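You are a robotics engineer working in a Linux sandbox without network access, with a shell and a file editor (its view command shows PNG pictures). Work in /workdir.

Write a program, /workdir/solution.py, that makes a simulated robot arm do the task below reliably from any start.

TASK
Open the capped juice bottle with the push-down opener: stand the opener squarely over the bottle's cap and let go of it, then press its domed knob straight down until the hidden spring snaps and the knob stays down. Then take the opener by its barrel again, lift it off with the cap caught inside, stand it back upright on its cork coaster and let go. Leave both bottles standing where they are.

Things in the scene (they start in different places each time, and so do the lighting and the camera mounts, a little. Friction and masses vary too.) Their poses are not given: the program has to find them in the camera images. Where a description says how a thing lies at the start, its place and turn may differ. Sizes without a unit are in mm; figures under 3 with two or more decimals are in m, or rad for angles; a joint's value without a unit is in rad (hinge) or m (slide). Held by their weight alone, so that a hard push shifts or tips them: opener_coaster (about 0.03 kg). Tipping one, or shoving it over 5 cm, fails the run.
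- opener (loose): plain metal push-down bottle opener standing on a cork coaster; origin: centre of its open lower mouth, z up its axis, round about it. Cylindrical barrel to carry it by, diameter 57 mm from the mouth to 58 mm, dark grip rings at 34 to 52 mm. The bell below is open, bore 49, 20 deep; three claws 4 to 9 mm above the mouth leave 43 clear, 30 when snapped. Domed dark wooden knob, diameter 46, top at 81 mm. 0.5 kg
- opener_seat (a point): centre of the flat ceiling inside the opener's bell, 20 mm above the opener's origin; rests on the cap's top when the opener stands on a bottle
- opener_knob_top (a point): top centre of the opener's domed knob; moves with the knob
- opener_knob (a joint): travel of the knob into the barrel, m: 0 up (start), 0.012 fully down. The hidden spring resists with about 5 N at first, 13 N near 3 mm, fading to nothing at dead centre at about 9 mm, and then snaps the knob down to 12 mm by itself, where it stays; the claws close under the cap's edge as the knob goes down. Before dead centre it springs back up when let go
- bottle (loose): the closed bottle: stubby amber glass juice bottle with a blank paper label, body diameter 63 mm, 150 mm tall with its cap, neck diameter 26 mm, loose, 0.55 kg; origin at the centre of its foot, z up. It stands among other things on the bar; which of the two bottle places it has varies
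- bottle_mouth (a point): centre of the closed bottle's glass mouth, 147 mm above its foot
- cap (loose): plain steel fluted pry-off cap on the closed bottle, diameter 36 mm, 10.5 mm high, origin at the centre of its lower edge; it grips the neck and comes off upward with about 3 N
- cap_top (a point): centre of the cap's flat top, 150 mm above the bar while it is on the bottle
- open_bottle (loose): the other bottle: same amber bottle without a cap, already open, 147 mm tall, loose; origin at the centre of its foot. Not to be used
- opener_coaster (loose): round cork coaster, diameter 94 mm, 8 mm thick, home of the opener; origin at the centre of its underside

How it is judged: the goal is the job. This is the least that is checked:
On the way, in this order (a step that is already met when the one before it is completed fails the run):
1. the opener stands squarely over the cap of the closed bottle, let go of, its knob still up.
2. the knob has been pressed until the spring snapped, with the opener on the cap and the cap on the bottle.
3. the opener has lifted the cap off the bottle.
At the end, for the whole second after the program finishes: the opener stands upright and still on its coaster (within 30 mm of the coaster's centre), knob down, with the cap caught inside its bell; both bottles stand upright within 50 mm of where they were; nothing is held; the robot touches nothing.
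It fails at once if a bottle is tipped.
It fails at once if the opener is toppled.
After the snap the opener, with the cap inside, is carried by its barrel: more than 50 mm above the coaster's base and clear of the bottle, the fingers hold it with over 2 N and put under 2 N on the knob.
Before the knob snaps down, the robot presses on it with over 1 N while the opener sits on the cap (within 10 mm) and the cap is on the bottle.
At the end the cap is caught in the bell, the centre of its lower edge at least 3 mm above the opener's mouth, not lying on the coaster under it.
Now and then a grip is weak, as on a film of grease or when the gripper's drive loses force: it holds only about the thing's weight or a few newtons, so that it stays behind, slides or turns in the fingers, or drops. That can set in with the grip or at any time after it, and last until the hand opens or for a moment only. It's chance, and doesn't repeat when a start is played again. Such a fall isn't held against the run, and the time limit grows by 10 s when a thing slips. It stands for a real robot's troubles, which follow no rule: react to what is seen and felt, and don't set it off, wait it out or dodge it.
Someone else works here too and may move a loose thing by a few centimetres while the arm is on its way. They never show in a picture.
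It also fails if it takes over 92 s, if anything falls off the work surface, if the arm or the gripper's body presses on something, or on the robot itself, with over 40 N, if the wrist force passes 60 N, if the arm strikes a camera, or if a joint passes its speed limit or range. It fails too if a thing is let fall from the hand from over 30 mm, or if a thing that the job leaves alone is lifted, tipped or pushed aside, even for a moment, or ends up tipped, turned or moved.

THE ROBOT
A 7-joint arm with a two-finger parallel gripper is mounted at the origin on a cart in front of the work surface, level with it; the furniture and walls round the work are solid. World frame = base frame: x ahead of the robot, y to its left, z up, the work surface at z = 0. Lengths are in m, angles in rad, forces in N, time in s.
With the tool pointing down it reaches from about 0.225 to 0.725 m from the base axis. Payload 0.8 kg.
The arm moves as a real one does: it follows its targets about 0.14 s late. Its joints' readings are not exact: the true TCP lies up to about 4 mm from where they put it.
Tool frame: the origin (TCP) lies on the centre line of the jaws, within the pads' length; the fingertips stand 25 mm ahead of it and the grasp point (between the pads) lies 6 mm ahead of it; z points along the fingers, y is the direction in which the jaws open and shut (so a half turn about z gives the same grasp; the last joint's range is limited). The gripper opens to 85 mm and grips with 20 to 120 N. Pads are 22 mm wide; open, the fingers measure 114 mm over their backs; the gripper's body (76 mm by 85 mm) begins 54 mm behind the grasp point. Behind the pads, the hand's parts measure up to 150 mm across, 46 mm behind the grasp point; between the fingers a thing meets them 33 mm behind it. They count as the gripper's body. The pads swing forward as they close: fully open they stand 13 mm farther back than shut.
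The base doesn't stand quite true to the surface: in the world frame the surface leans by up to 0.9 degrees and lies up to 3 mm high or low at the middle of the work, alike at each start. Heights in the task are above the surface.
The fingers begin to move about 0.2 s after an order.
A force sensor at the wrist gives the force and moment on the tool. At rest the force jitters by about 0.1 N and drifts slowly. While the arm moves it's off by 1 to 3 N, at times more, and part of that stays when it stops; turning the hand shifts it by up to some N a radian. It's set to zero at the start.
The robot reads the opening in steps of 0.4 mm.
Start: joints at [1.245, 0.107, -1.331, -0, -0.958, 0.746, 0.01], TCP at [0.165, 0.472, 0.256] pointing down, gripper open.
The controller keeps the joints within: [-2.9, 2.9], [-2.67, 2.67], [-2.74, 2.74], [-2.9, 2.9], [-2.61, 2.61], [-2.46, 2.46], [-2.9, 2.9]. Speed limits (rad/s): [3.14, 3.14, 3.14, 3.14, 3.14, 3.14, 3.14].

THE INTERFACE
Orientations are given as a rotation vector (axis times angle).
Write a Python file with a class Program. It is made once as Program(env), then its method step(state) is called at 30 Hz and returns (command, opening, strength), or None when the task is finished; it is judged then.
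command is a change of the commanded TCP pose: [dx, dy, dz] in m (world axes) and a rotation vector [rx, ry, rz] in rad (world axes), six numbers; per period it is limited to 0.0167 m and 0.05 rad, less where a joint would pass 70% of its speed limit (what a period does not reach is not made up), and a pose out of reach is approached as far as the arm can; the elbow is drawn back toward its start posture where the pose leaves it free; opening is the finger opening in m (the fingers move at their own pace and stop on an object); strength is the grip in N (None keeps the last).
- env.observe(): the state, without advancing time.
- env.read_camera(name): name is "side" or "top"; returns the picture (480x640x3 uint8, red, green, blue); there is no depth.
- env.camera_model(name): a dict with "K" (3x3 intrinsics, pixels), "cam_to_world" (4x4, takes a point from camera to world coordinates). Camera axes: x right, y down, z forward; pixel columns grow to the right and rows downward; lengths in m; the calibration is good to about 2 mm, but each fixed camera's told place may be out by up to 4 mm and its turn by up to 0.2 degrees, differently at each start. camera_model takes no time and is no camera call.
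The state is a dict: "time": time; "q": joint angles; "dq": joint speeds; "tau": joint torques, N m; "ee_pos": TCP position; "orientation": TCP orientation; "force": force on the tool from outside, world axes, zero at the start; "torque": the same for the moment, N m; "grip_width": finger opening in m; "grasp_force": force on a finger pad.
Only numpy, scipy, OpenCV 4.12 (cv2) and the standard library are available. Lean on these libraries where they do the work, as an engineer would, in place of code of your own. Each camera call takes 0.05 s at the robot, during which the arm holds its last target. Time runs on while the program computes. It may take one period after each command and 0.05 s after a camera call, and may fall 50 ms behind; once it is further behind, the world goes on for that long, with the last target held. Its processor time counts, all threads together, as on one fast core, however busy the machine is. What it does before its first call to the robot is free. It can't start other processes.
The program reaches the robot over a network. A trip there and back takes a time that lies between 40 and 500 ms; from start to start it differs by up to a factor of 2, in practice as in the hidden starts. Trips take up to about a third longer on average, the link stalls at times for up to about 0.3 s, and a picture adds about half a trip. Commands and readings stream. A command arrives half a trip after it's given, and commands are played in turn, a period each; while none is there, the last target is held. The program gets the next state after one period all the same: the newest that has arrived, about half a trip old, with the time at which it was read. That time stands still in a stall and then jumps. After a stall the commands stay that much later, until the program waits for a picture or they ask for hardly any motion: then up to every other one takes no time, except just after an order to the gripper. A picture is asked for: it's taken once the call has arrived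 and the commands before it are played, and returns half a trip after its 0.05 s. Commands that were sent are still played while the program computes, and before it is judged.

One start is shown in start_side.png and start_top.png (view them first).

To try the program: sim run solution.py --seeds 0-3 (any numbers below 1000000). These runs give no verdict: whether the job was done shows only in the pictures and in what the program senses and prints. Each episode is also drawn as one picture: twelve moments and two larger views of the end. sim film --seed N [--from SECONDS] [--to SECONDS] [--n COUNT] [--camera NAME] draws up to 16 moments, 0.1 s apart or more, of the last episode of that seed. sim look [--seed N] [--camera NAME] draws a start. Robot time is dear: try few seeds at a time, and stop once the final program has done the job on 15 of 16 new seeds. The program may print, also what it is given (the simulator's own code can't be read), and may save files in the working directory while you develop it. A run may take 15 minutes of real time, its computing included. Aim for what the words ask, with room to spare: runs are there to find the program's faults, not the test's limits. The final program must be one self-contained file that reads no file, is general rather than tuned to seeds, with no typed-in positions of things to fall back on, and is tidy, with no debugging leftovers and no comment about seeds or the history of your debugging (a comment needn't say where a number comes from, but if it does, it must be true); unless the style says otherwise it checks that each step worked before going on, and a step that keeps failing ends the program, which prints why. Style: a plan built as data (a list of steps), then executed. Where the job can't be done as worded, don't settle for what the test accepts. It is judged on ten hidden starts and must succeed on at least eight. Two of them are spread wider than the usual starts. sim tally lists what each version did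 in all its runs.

View /workdir/start_side.png

View /workdir/start_top.png

```bash
cd /workdir; ls -la; sim --help; sim run --help; sim look --help; sim film --help; nproc; python3 -V
```

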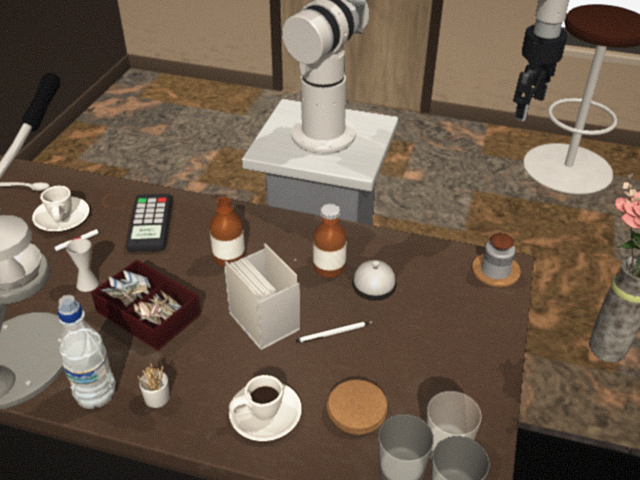

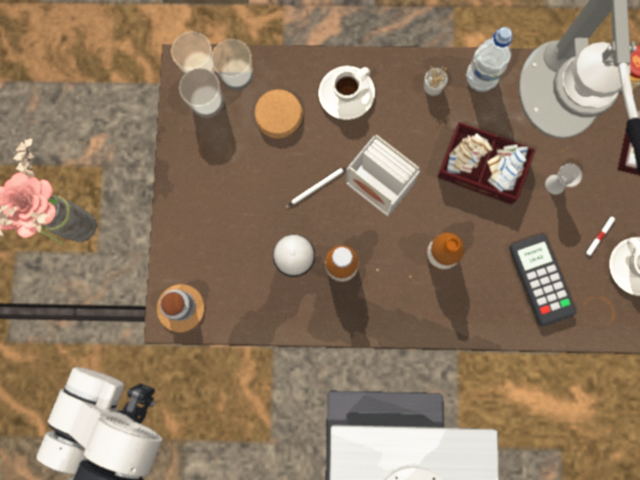

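```text
total 984
drwxr-xr-x  3 agent agent   4096 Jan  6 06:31 .
drwxr-xr-x 23 root  root    4096 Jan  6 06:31 ..
drwxr-xr-x  2 agent agent   4096 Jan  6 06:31 pics
-rw-r--r--  1 agent agent 544550 Jan  1  1970 start_side.png
-rw-r--r--  1 agent agent 448383 Jan  1  1970 start_top.png
usage: sim [-h] {run,look,film,tally} ...

positional arguments:
  {run,look,film,tally}

options:
  -h, --help            show this help message and exit
usage: sim run [-h] [--seeds SEEDS] [--film] program

positional arguments:
  program

options:
  -h, --help     show this help message and exit
  --seeds SEEDS
  --film
usage: sim look [-h] [--seed SEED] [--camera CAMERA]

options:
  -h, --help       show this help message and exit
  --seed SEED
  --camera CAMERA
usage: sim film [-h] [--seed SEED] [--from START] [--to STOP] [--n N]
                [--camera CAMERA]

options:
  -h, --help       show this help message and exit
  --seed SEED
  --from START
  --to STOP
  --n N
  --camera CAMERA
4
Python 3.13.15
```

```bash
cd /workdir; for s in 0 1 2 3 4 5; do sim look --seed $s; done; ls pics; sim tally; python3 -c "import cv2,scipy,numpy;print(cv2.__version__,scipy.__version__,numpy.__version__)"; pip list 2>/dev/null
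```

```text
picture: /workdir/pics/look_1.png
picture: /workdir/pics/look_2.png
picture: /workdir/pics/look_3.png
picture: /workdir/pics/look_4.png
picture: /workdir/pics/look_5.png
picture: /workdir/pics/look_6.png
look_1.png
look_2.png
look_3.png
look_4.png
look_5.png
look_6.png
no runs yet
4.12.0 1.16.1 2.3.5
```

```bash
cd /workdir; python3 -c "
import cv2
for i in range(1,7): print(cv2.imread(f'pics/look_{i}.png').shape)"
```

View /workdir/pics/look_1.png

View /workdir/pics/look_2.png

```text
(480, 640, 3)
(480, 640, 3)
(480, 640, 3)
(480, 640, 3)
(480, 640, 3)
(480, 640, 3)
```

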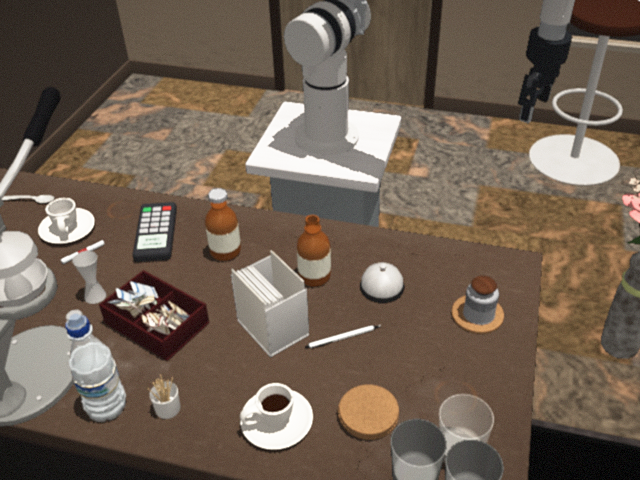

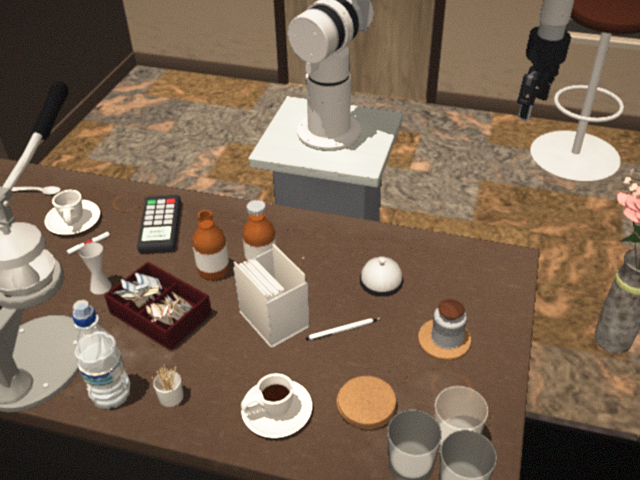

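```bash
cd /workdir; mkdir -p data; cat > probe.py <<'E'
import numpy as np, pickle, glob, time
class Program:
    def __init__(s, env):
        s.env=env
    def step(s, st):
        d={'st':st}
        for n in ('side','top'):
            t0=s.env.observe()['time']
            d[n]=s.env.read_camera(n); d[n+'_m']=s.env.camera_model(n)
            print(n, t0, s.env.observe()['time'])
        d['side2']=s.env.read_camera('side'); d['top2']=s.env.read_camera('top')
        k=len(glob.glob('/workdir/data/s*.pkl'))
        name=f"/workdir/data/s{int(time.time()*1000)%10**9}.pkl"
        pickle.dump(d,open(name,'wb')); print(name)
        np.set_printoptions(precision=4,suppress=True)
        print(st); print(d['side_m'],d['top_m'])
        return None
E
time sim run probe.py --seeds 0-1; ls data pics
```

```text
seed 0: ran (1.92 s)
  peaks (forces smoothed over 0.04 s; joint_speed as a share of its limit): {'wrist_N': 0.64, 'joint_speed': 0.01}
  printed:
    side 0.0 0.1083
    top 0.1083 0.2667
    /workdir/data/s217220874.pkl
    {'time': 0.0, 'q': array([ 1.245 ,  0.1159, -1.3422,  0.0013, -0.9609,  0.7459,  0.0102]), 'dq': array([ 0.0026, -0.0205,  0.0196, -0.0009,  0.009 , -0.0018,  0.0004]), 'tau': array([  0.11  , -25.5347,  21.3573,  -0.7795,   1.7295,   0.1264,
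             0.0084]), 'ee_pos': array([0.1628, 0.4674, 0.2461]), 'orientation': array([ 2.551 ,  1.8115, -0.0306]), 'force': array([0., 0., 0.]), 'torque': array([-0.0018, -0.0012, -0.0027]), 'grasp_force': 0.0, 'grip_width': 0.08541}
    {'K': array([[720.767 ,   0.    , 332.2561],
           [  0.    , 720.767 , 239.079 ],
           [  0.    ,   0.    ,   1.    ]]), 'cam_to_world': array([[-0.2553,  0.6367, -0.7276,  1.4487],
           [ 0.9669,  0.1639, -0.1958,  0.4073],
           [-0.0054, -0.7535, -0.6575,  0.9779],
           [ 0.    ,  0.    ,  0.    ,  1.    ]])} {'K': array([[714.9178,   0.    , 322.621 ],
           [  0.    , 714.9178, 227.6756],
           [  0.    ,   0.    ,   1.    ]]), 'cam_to_world': array([[ 0.004 , -0.9848,  0.1737,  0.285 ],
           [-1.    , -0.0031,  0.0057,  0.1728],
           [-0.0051, -0.1737, -0.9848,  1.4048],
           [ 0.    ,  0.    ,  0.    ,  1.    ]])}
seed 1: ran (1.91 s)
  peaks (forces smoothed over 0.04 s; joint_speed as a share of its limit): {'wrist_N': 0.64, 'joint_speed': 0.01}
  printed:
    side 0.0 0.1083
    top 0.1083 0.275
    /workdir/data/s217220424.pkl
    {'time': 0.0, 'q': array([ 1.245 ,  0.1159, -1.3422,  0.0012, -0.9609,  0.746 ,  0.0101]), 'dq': array([ 0.0027, -0.0202,  0.0209, -0.0003,  0.0091, -0.0023,  0.0006]), 'tau': array([  0.1112, -25.5256,  21.3617,  -0.7687,   1.7376,   0.1299,
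             0.0083]), 'ee_pos': array([0.1627, 0.4674, 0.2461]), 'orientation': array([ 2.5509,  1.8116, -0.0308]), 'force': array([0., 0., 0.]), 'torque': array([ 0.0027, -0.0061,  0.0018]), 'grasp_force': 0.0, 'grip_width': 0.08541}
    {'K': array([[720.767 ,   0.    , 332.2561],
           [  0.    , 720.767 , 239.079 ],
           [  0.    ,   0.    ,   1.    ]]), 'cam_to_world': array([[-0.2627,  0.6435, -0.7189,  1.4661],
           [ 0.9649,  0.1733, -0.1974,  0.4123],
           [-0.0024, -0.7455, -0.6665,  1.0011],
           [ 0.    ,  0.    ,  0.    ,  1.    ]])} {'K': array([[714.9178,   0.    , 322.621 ],
           [  0.    , 714.9178, 227.6756],
           [  0.    ,   0.    ,   1.    ]]), 'cam_to_world': array([[-0.0192, -0.9886,  0.1493,  0.2873],
           [-0.9998,  0.0194, -0.0005,  0.1614],
           [-0.0024, -0.1493, -0.9888,  1.4018],
           [ 0.    ,  0.    ,  0.    ,  1.    ]])}
2 run
data:
s217220424.pkl
s217220874.pkl

pics:
look_1.png
look_2.png
look_3.png
look_4.png
look_5.png
look_6.png

real	0m17.100s
user	0m0.042s
sys	0m0.013s
```

```bash
cd /workdir; cat > probe.py <<'E'
import numpy as np, pickle, time
class Program:
    def __init__(s, env):
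        s.env=env
    def step(s, st):
        d={'st':st}
        for n in ('side','top'):
            d[n]=s.env.read_camera(n); d[n+'_m']=s.env.camera_model(n)
        name=f"/workdir/data/s{int(d['side_m']['cam_to_world'][0,3]*1e7)}.pkl"
        pickle.dump(d,open(name,'wb')); print(name, s.env.observe()['time'])
        return None
E
sim run probe.py --seeds 2-15 | grep -v peaks; cat > mont.py <<'E'
import pickle,glob,cv2,numpy as np
fs=sorted(glob.glob('data/s*.pkl'))
D=[pickle.load(open(f,'rb')) for f in fs]
for n,sl in (('top',np.s_[130:380,100:560]),('side',np.s_[150:400,130:590])):
    im=[d[n][sl][...,::-1] for d in D]
    cv2.imwrite(f'pics/m_{n}.png',np.vstack([np.hstack(im[i:i+4]) for i in range(0,16,4)]))
E
python3 mont.py
```

View /workdir/pics/m_top.png

View /workdir/pics/m_side.png

```text
seed 2: ran (1.72 s)
  printed:
    /workdir/data/s14706416.pkl 0.3917
seed 3: ran (1.64 s)
  printed:
    /workdir/data/s14482698.pkl 0.3
seed 4: ran (1.59 s)
  printed:
    /workdir/data/s14551915.pkl 0.2667
seed 5: ran (1.87 s)
  printed:
    /workdir/data/s14782304.pkl 0.5083
seed 6: ran (1.71 s)
  printed:
    /workdir/data/s14522293.pkl 0.3667
seed 7: ran (1.67 s)
  printed:
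    /workdir/data/s14510241.pkl 0.325
seed 8: ran (1.72 s)
  printed:
    /workdir/data/s14776560.pkl 0.3833
seed 9: ran (1.75 s)
  printed:
    /workdir/data/s14677960.pkl 0.4
seed 10: ran (1.58 s)
  printed:
    /workdir/data/s14634737.pkl 0.2583
seed 11: ran (1.7 s)
  printed:
    /workdir/data/s14532313.pkl 0.3333
seed 12: ran (1.74 s)
  printed:
    /workdir/data/s14721861.pkl 0.3833
seed 13: ran (1.7 s)
  printed:
    /workdir/data/s14757744.pkl 0.3583
seed 14: ran (1.64 s)
  printed:
    /workdir/data/s14817881.pkl 0.3083
seed 15: ran (1.66 s)
  printed:
    /workdir/data/s14812675.pkl 0.325
14 run
```

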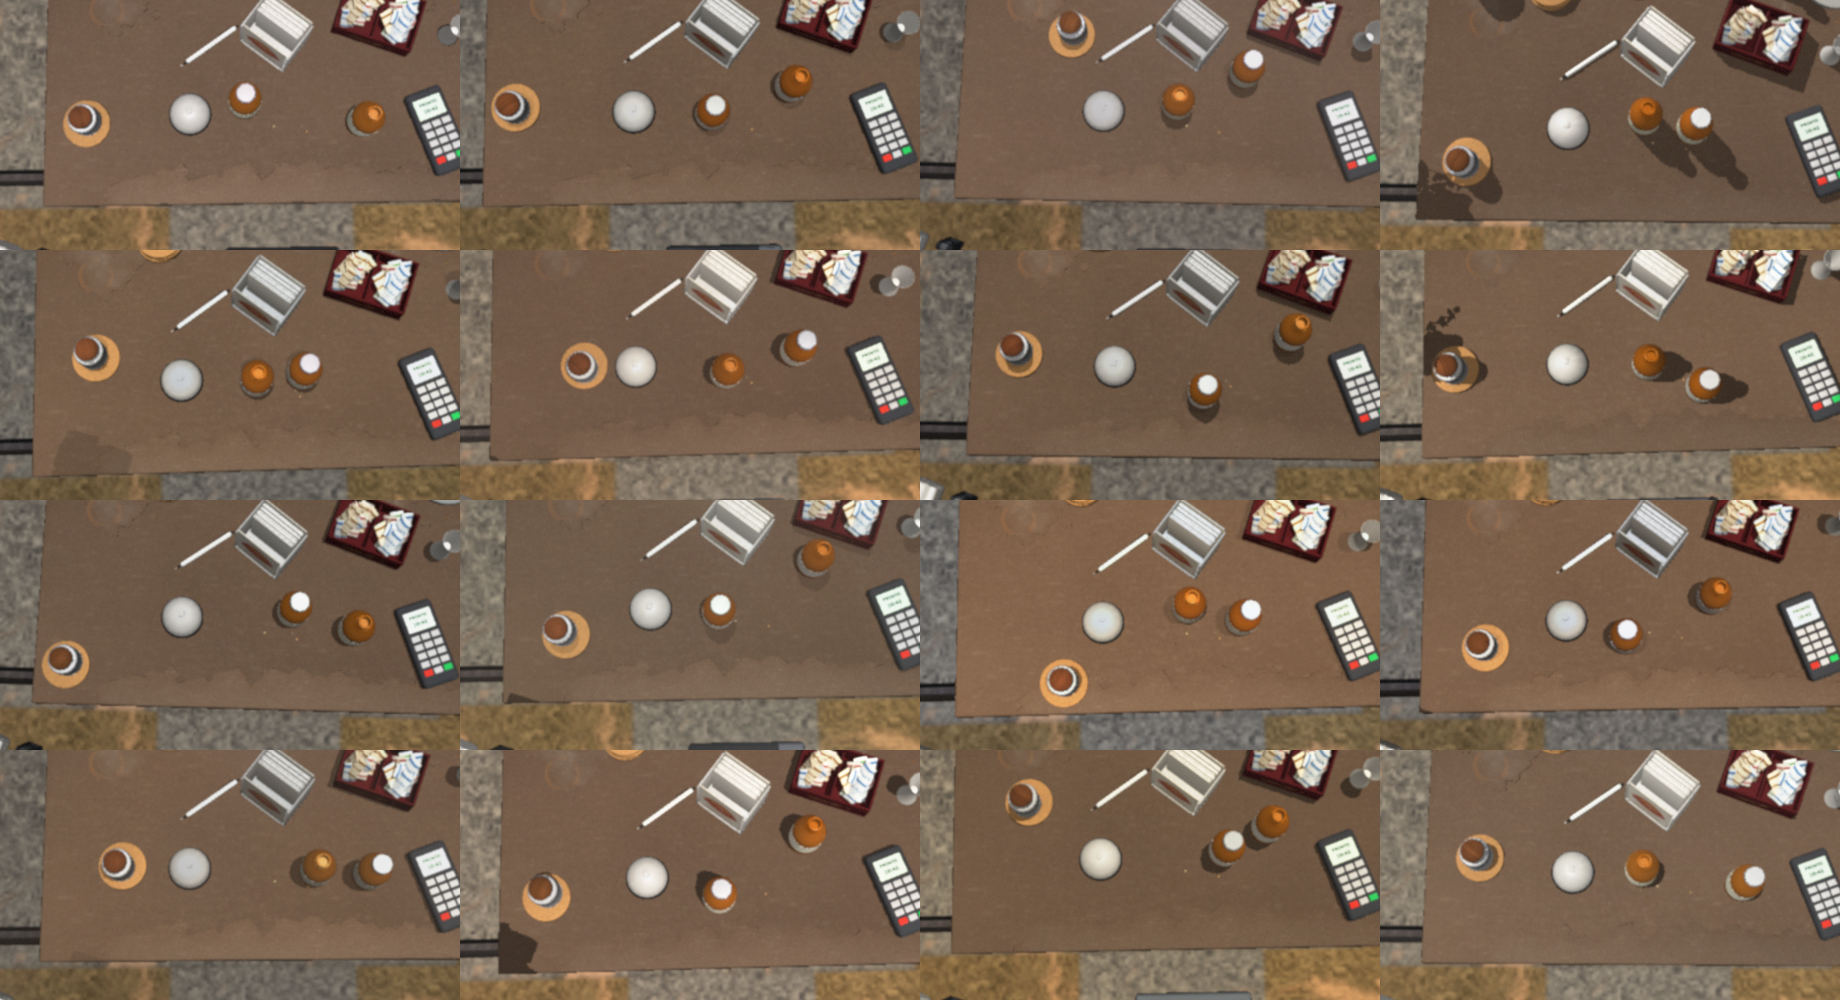

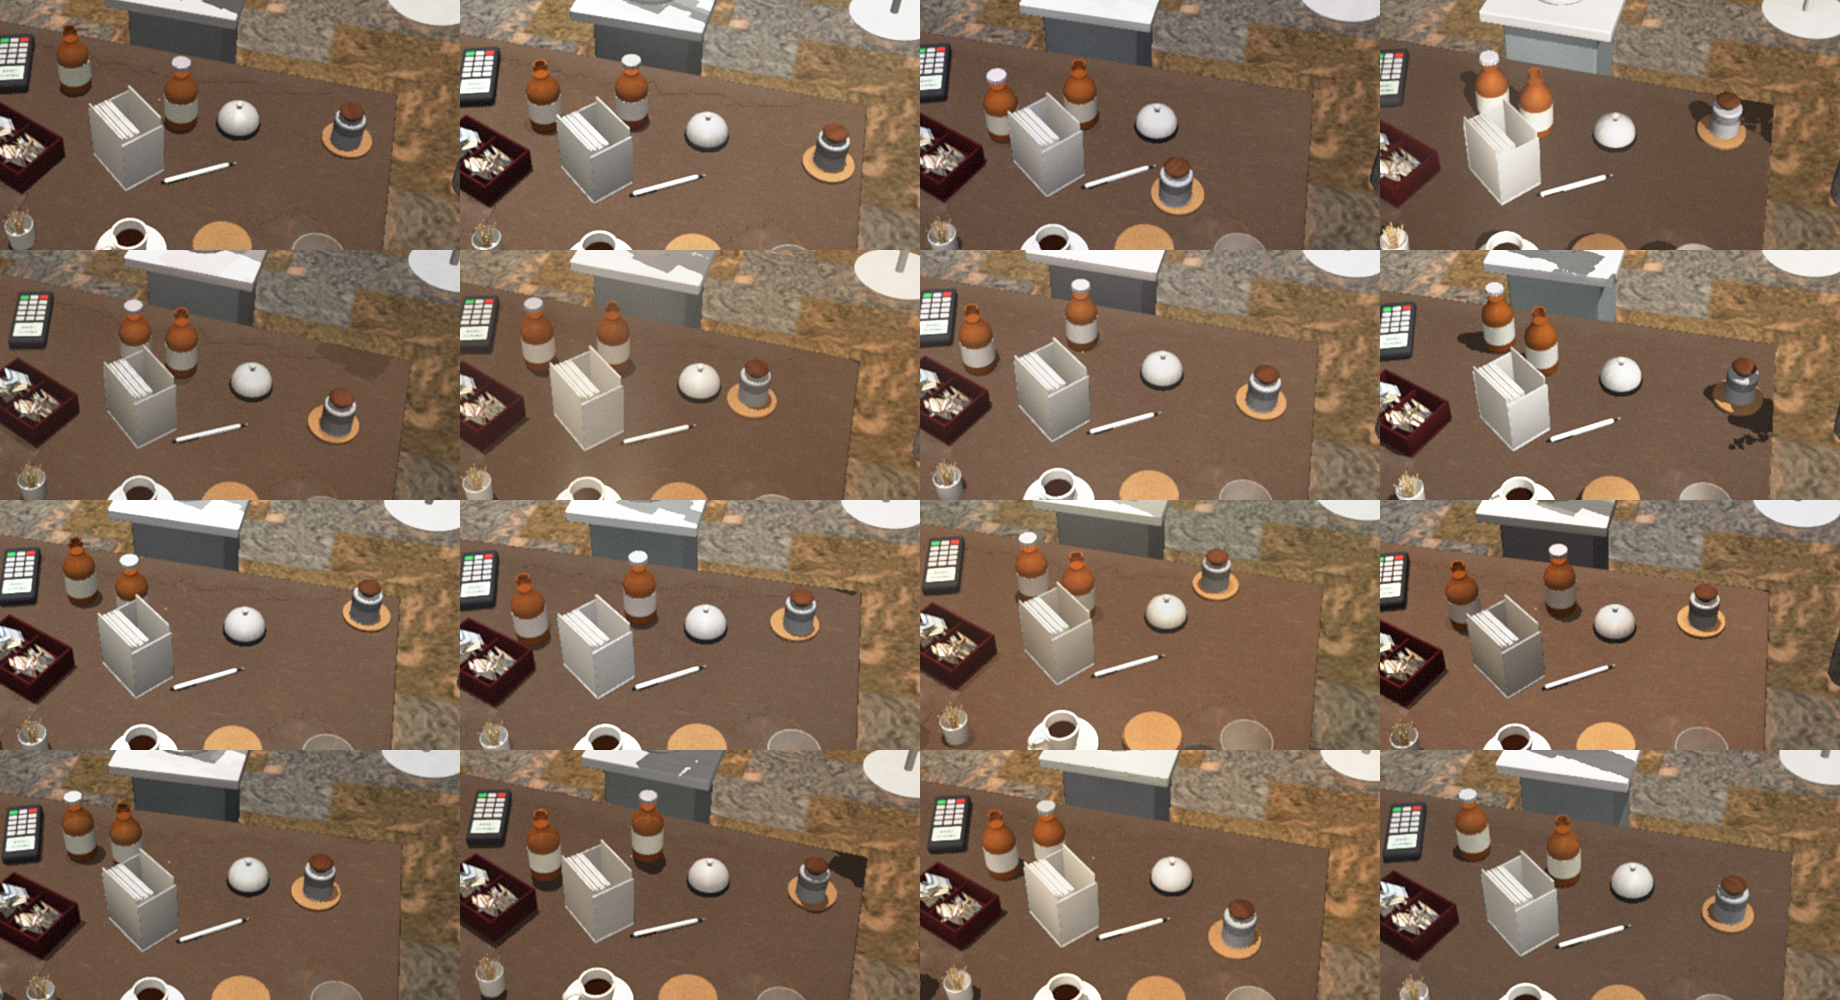

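```bash
cd /workdir; cat > zoom.py <<'E'
import pickle,glob,cv2,numpy as np
fs=sorted(glob.glob('data/s*.pkl'))
D=[pickle.load(open(f,'rb')) for f in fs]
so=[(350,128),(833,152),(1176,183),(1725,118),(338,413),(754,385),(1264,390),(1742,381)]
to=[(84,120),(512,106),(1071,28),(1462,161),(92,354),(582,366),(1016,350),(1451,367)]
sc=[(181,64),(631,61),(996,76),(1488,58),(133,306),(534,304),(1080,286),(1494,290)]
tc=[(246,93),(715,105),(1253,59),(1701,118),(310,363),(807,340),(1207,384),(1709,380)]
rows=[]
for L,n,o in ((so,'side',(130,150)),(to,'top',(100,130)),(sc,'side',(130,150)),(tc,'top',(100,130))):
    r=[]
    for i in (0,3,5,7):
        x,y=L[i]; x=x%460+o[0]; y=y%250+o[1]
        r.append(cv2.resize(D[i][n][y-36:y+36,x-36:x+36,::-1],None,fx=6,fy=6,interpolation=cv2.INTER_CUBIC))
    rows.append(np.hstack(r))
cv2.imwrite('pics/z.png',np.vstack(rows))
E
python3 zoom.py
```

View /workdir/pics/z.png

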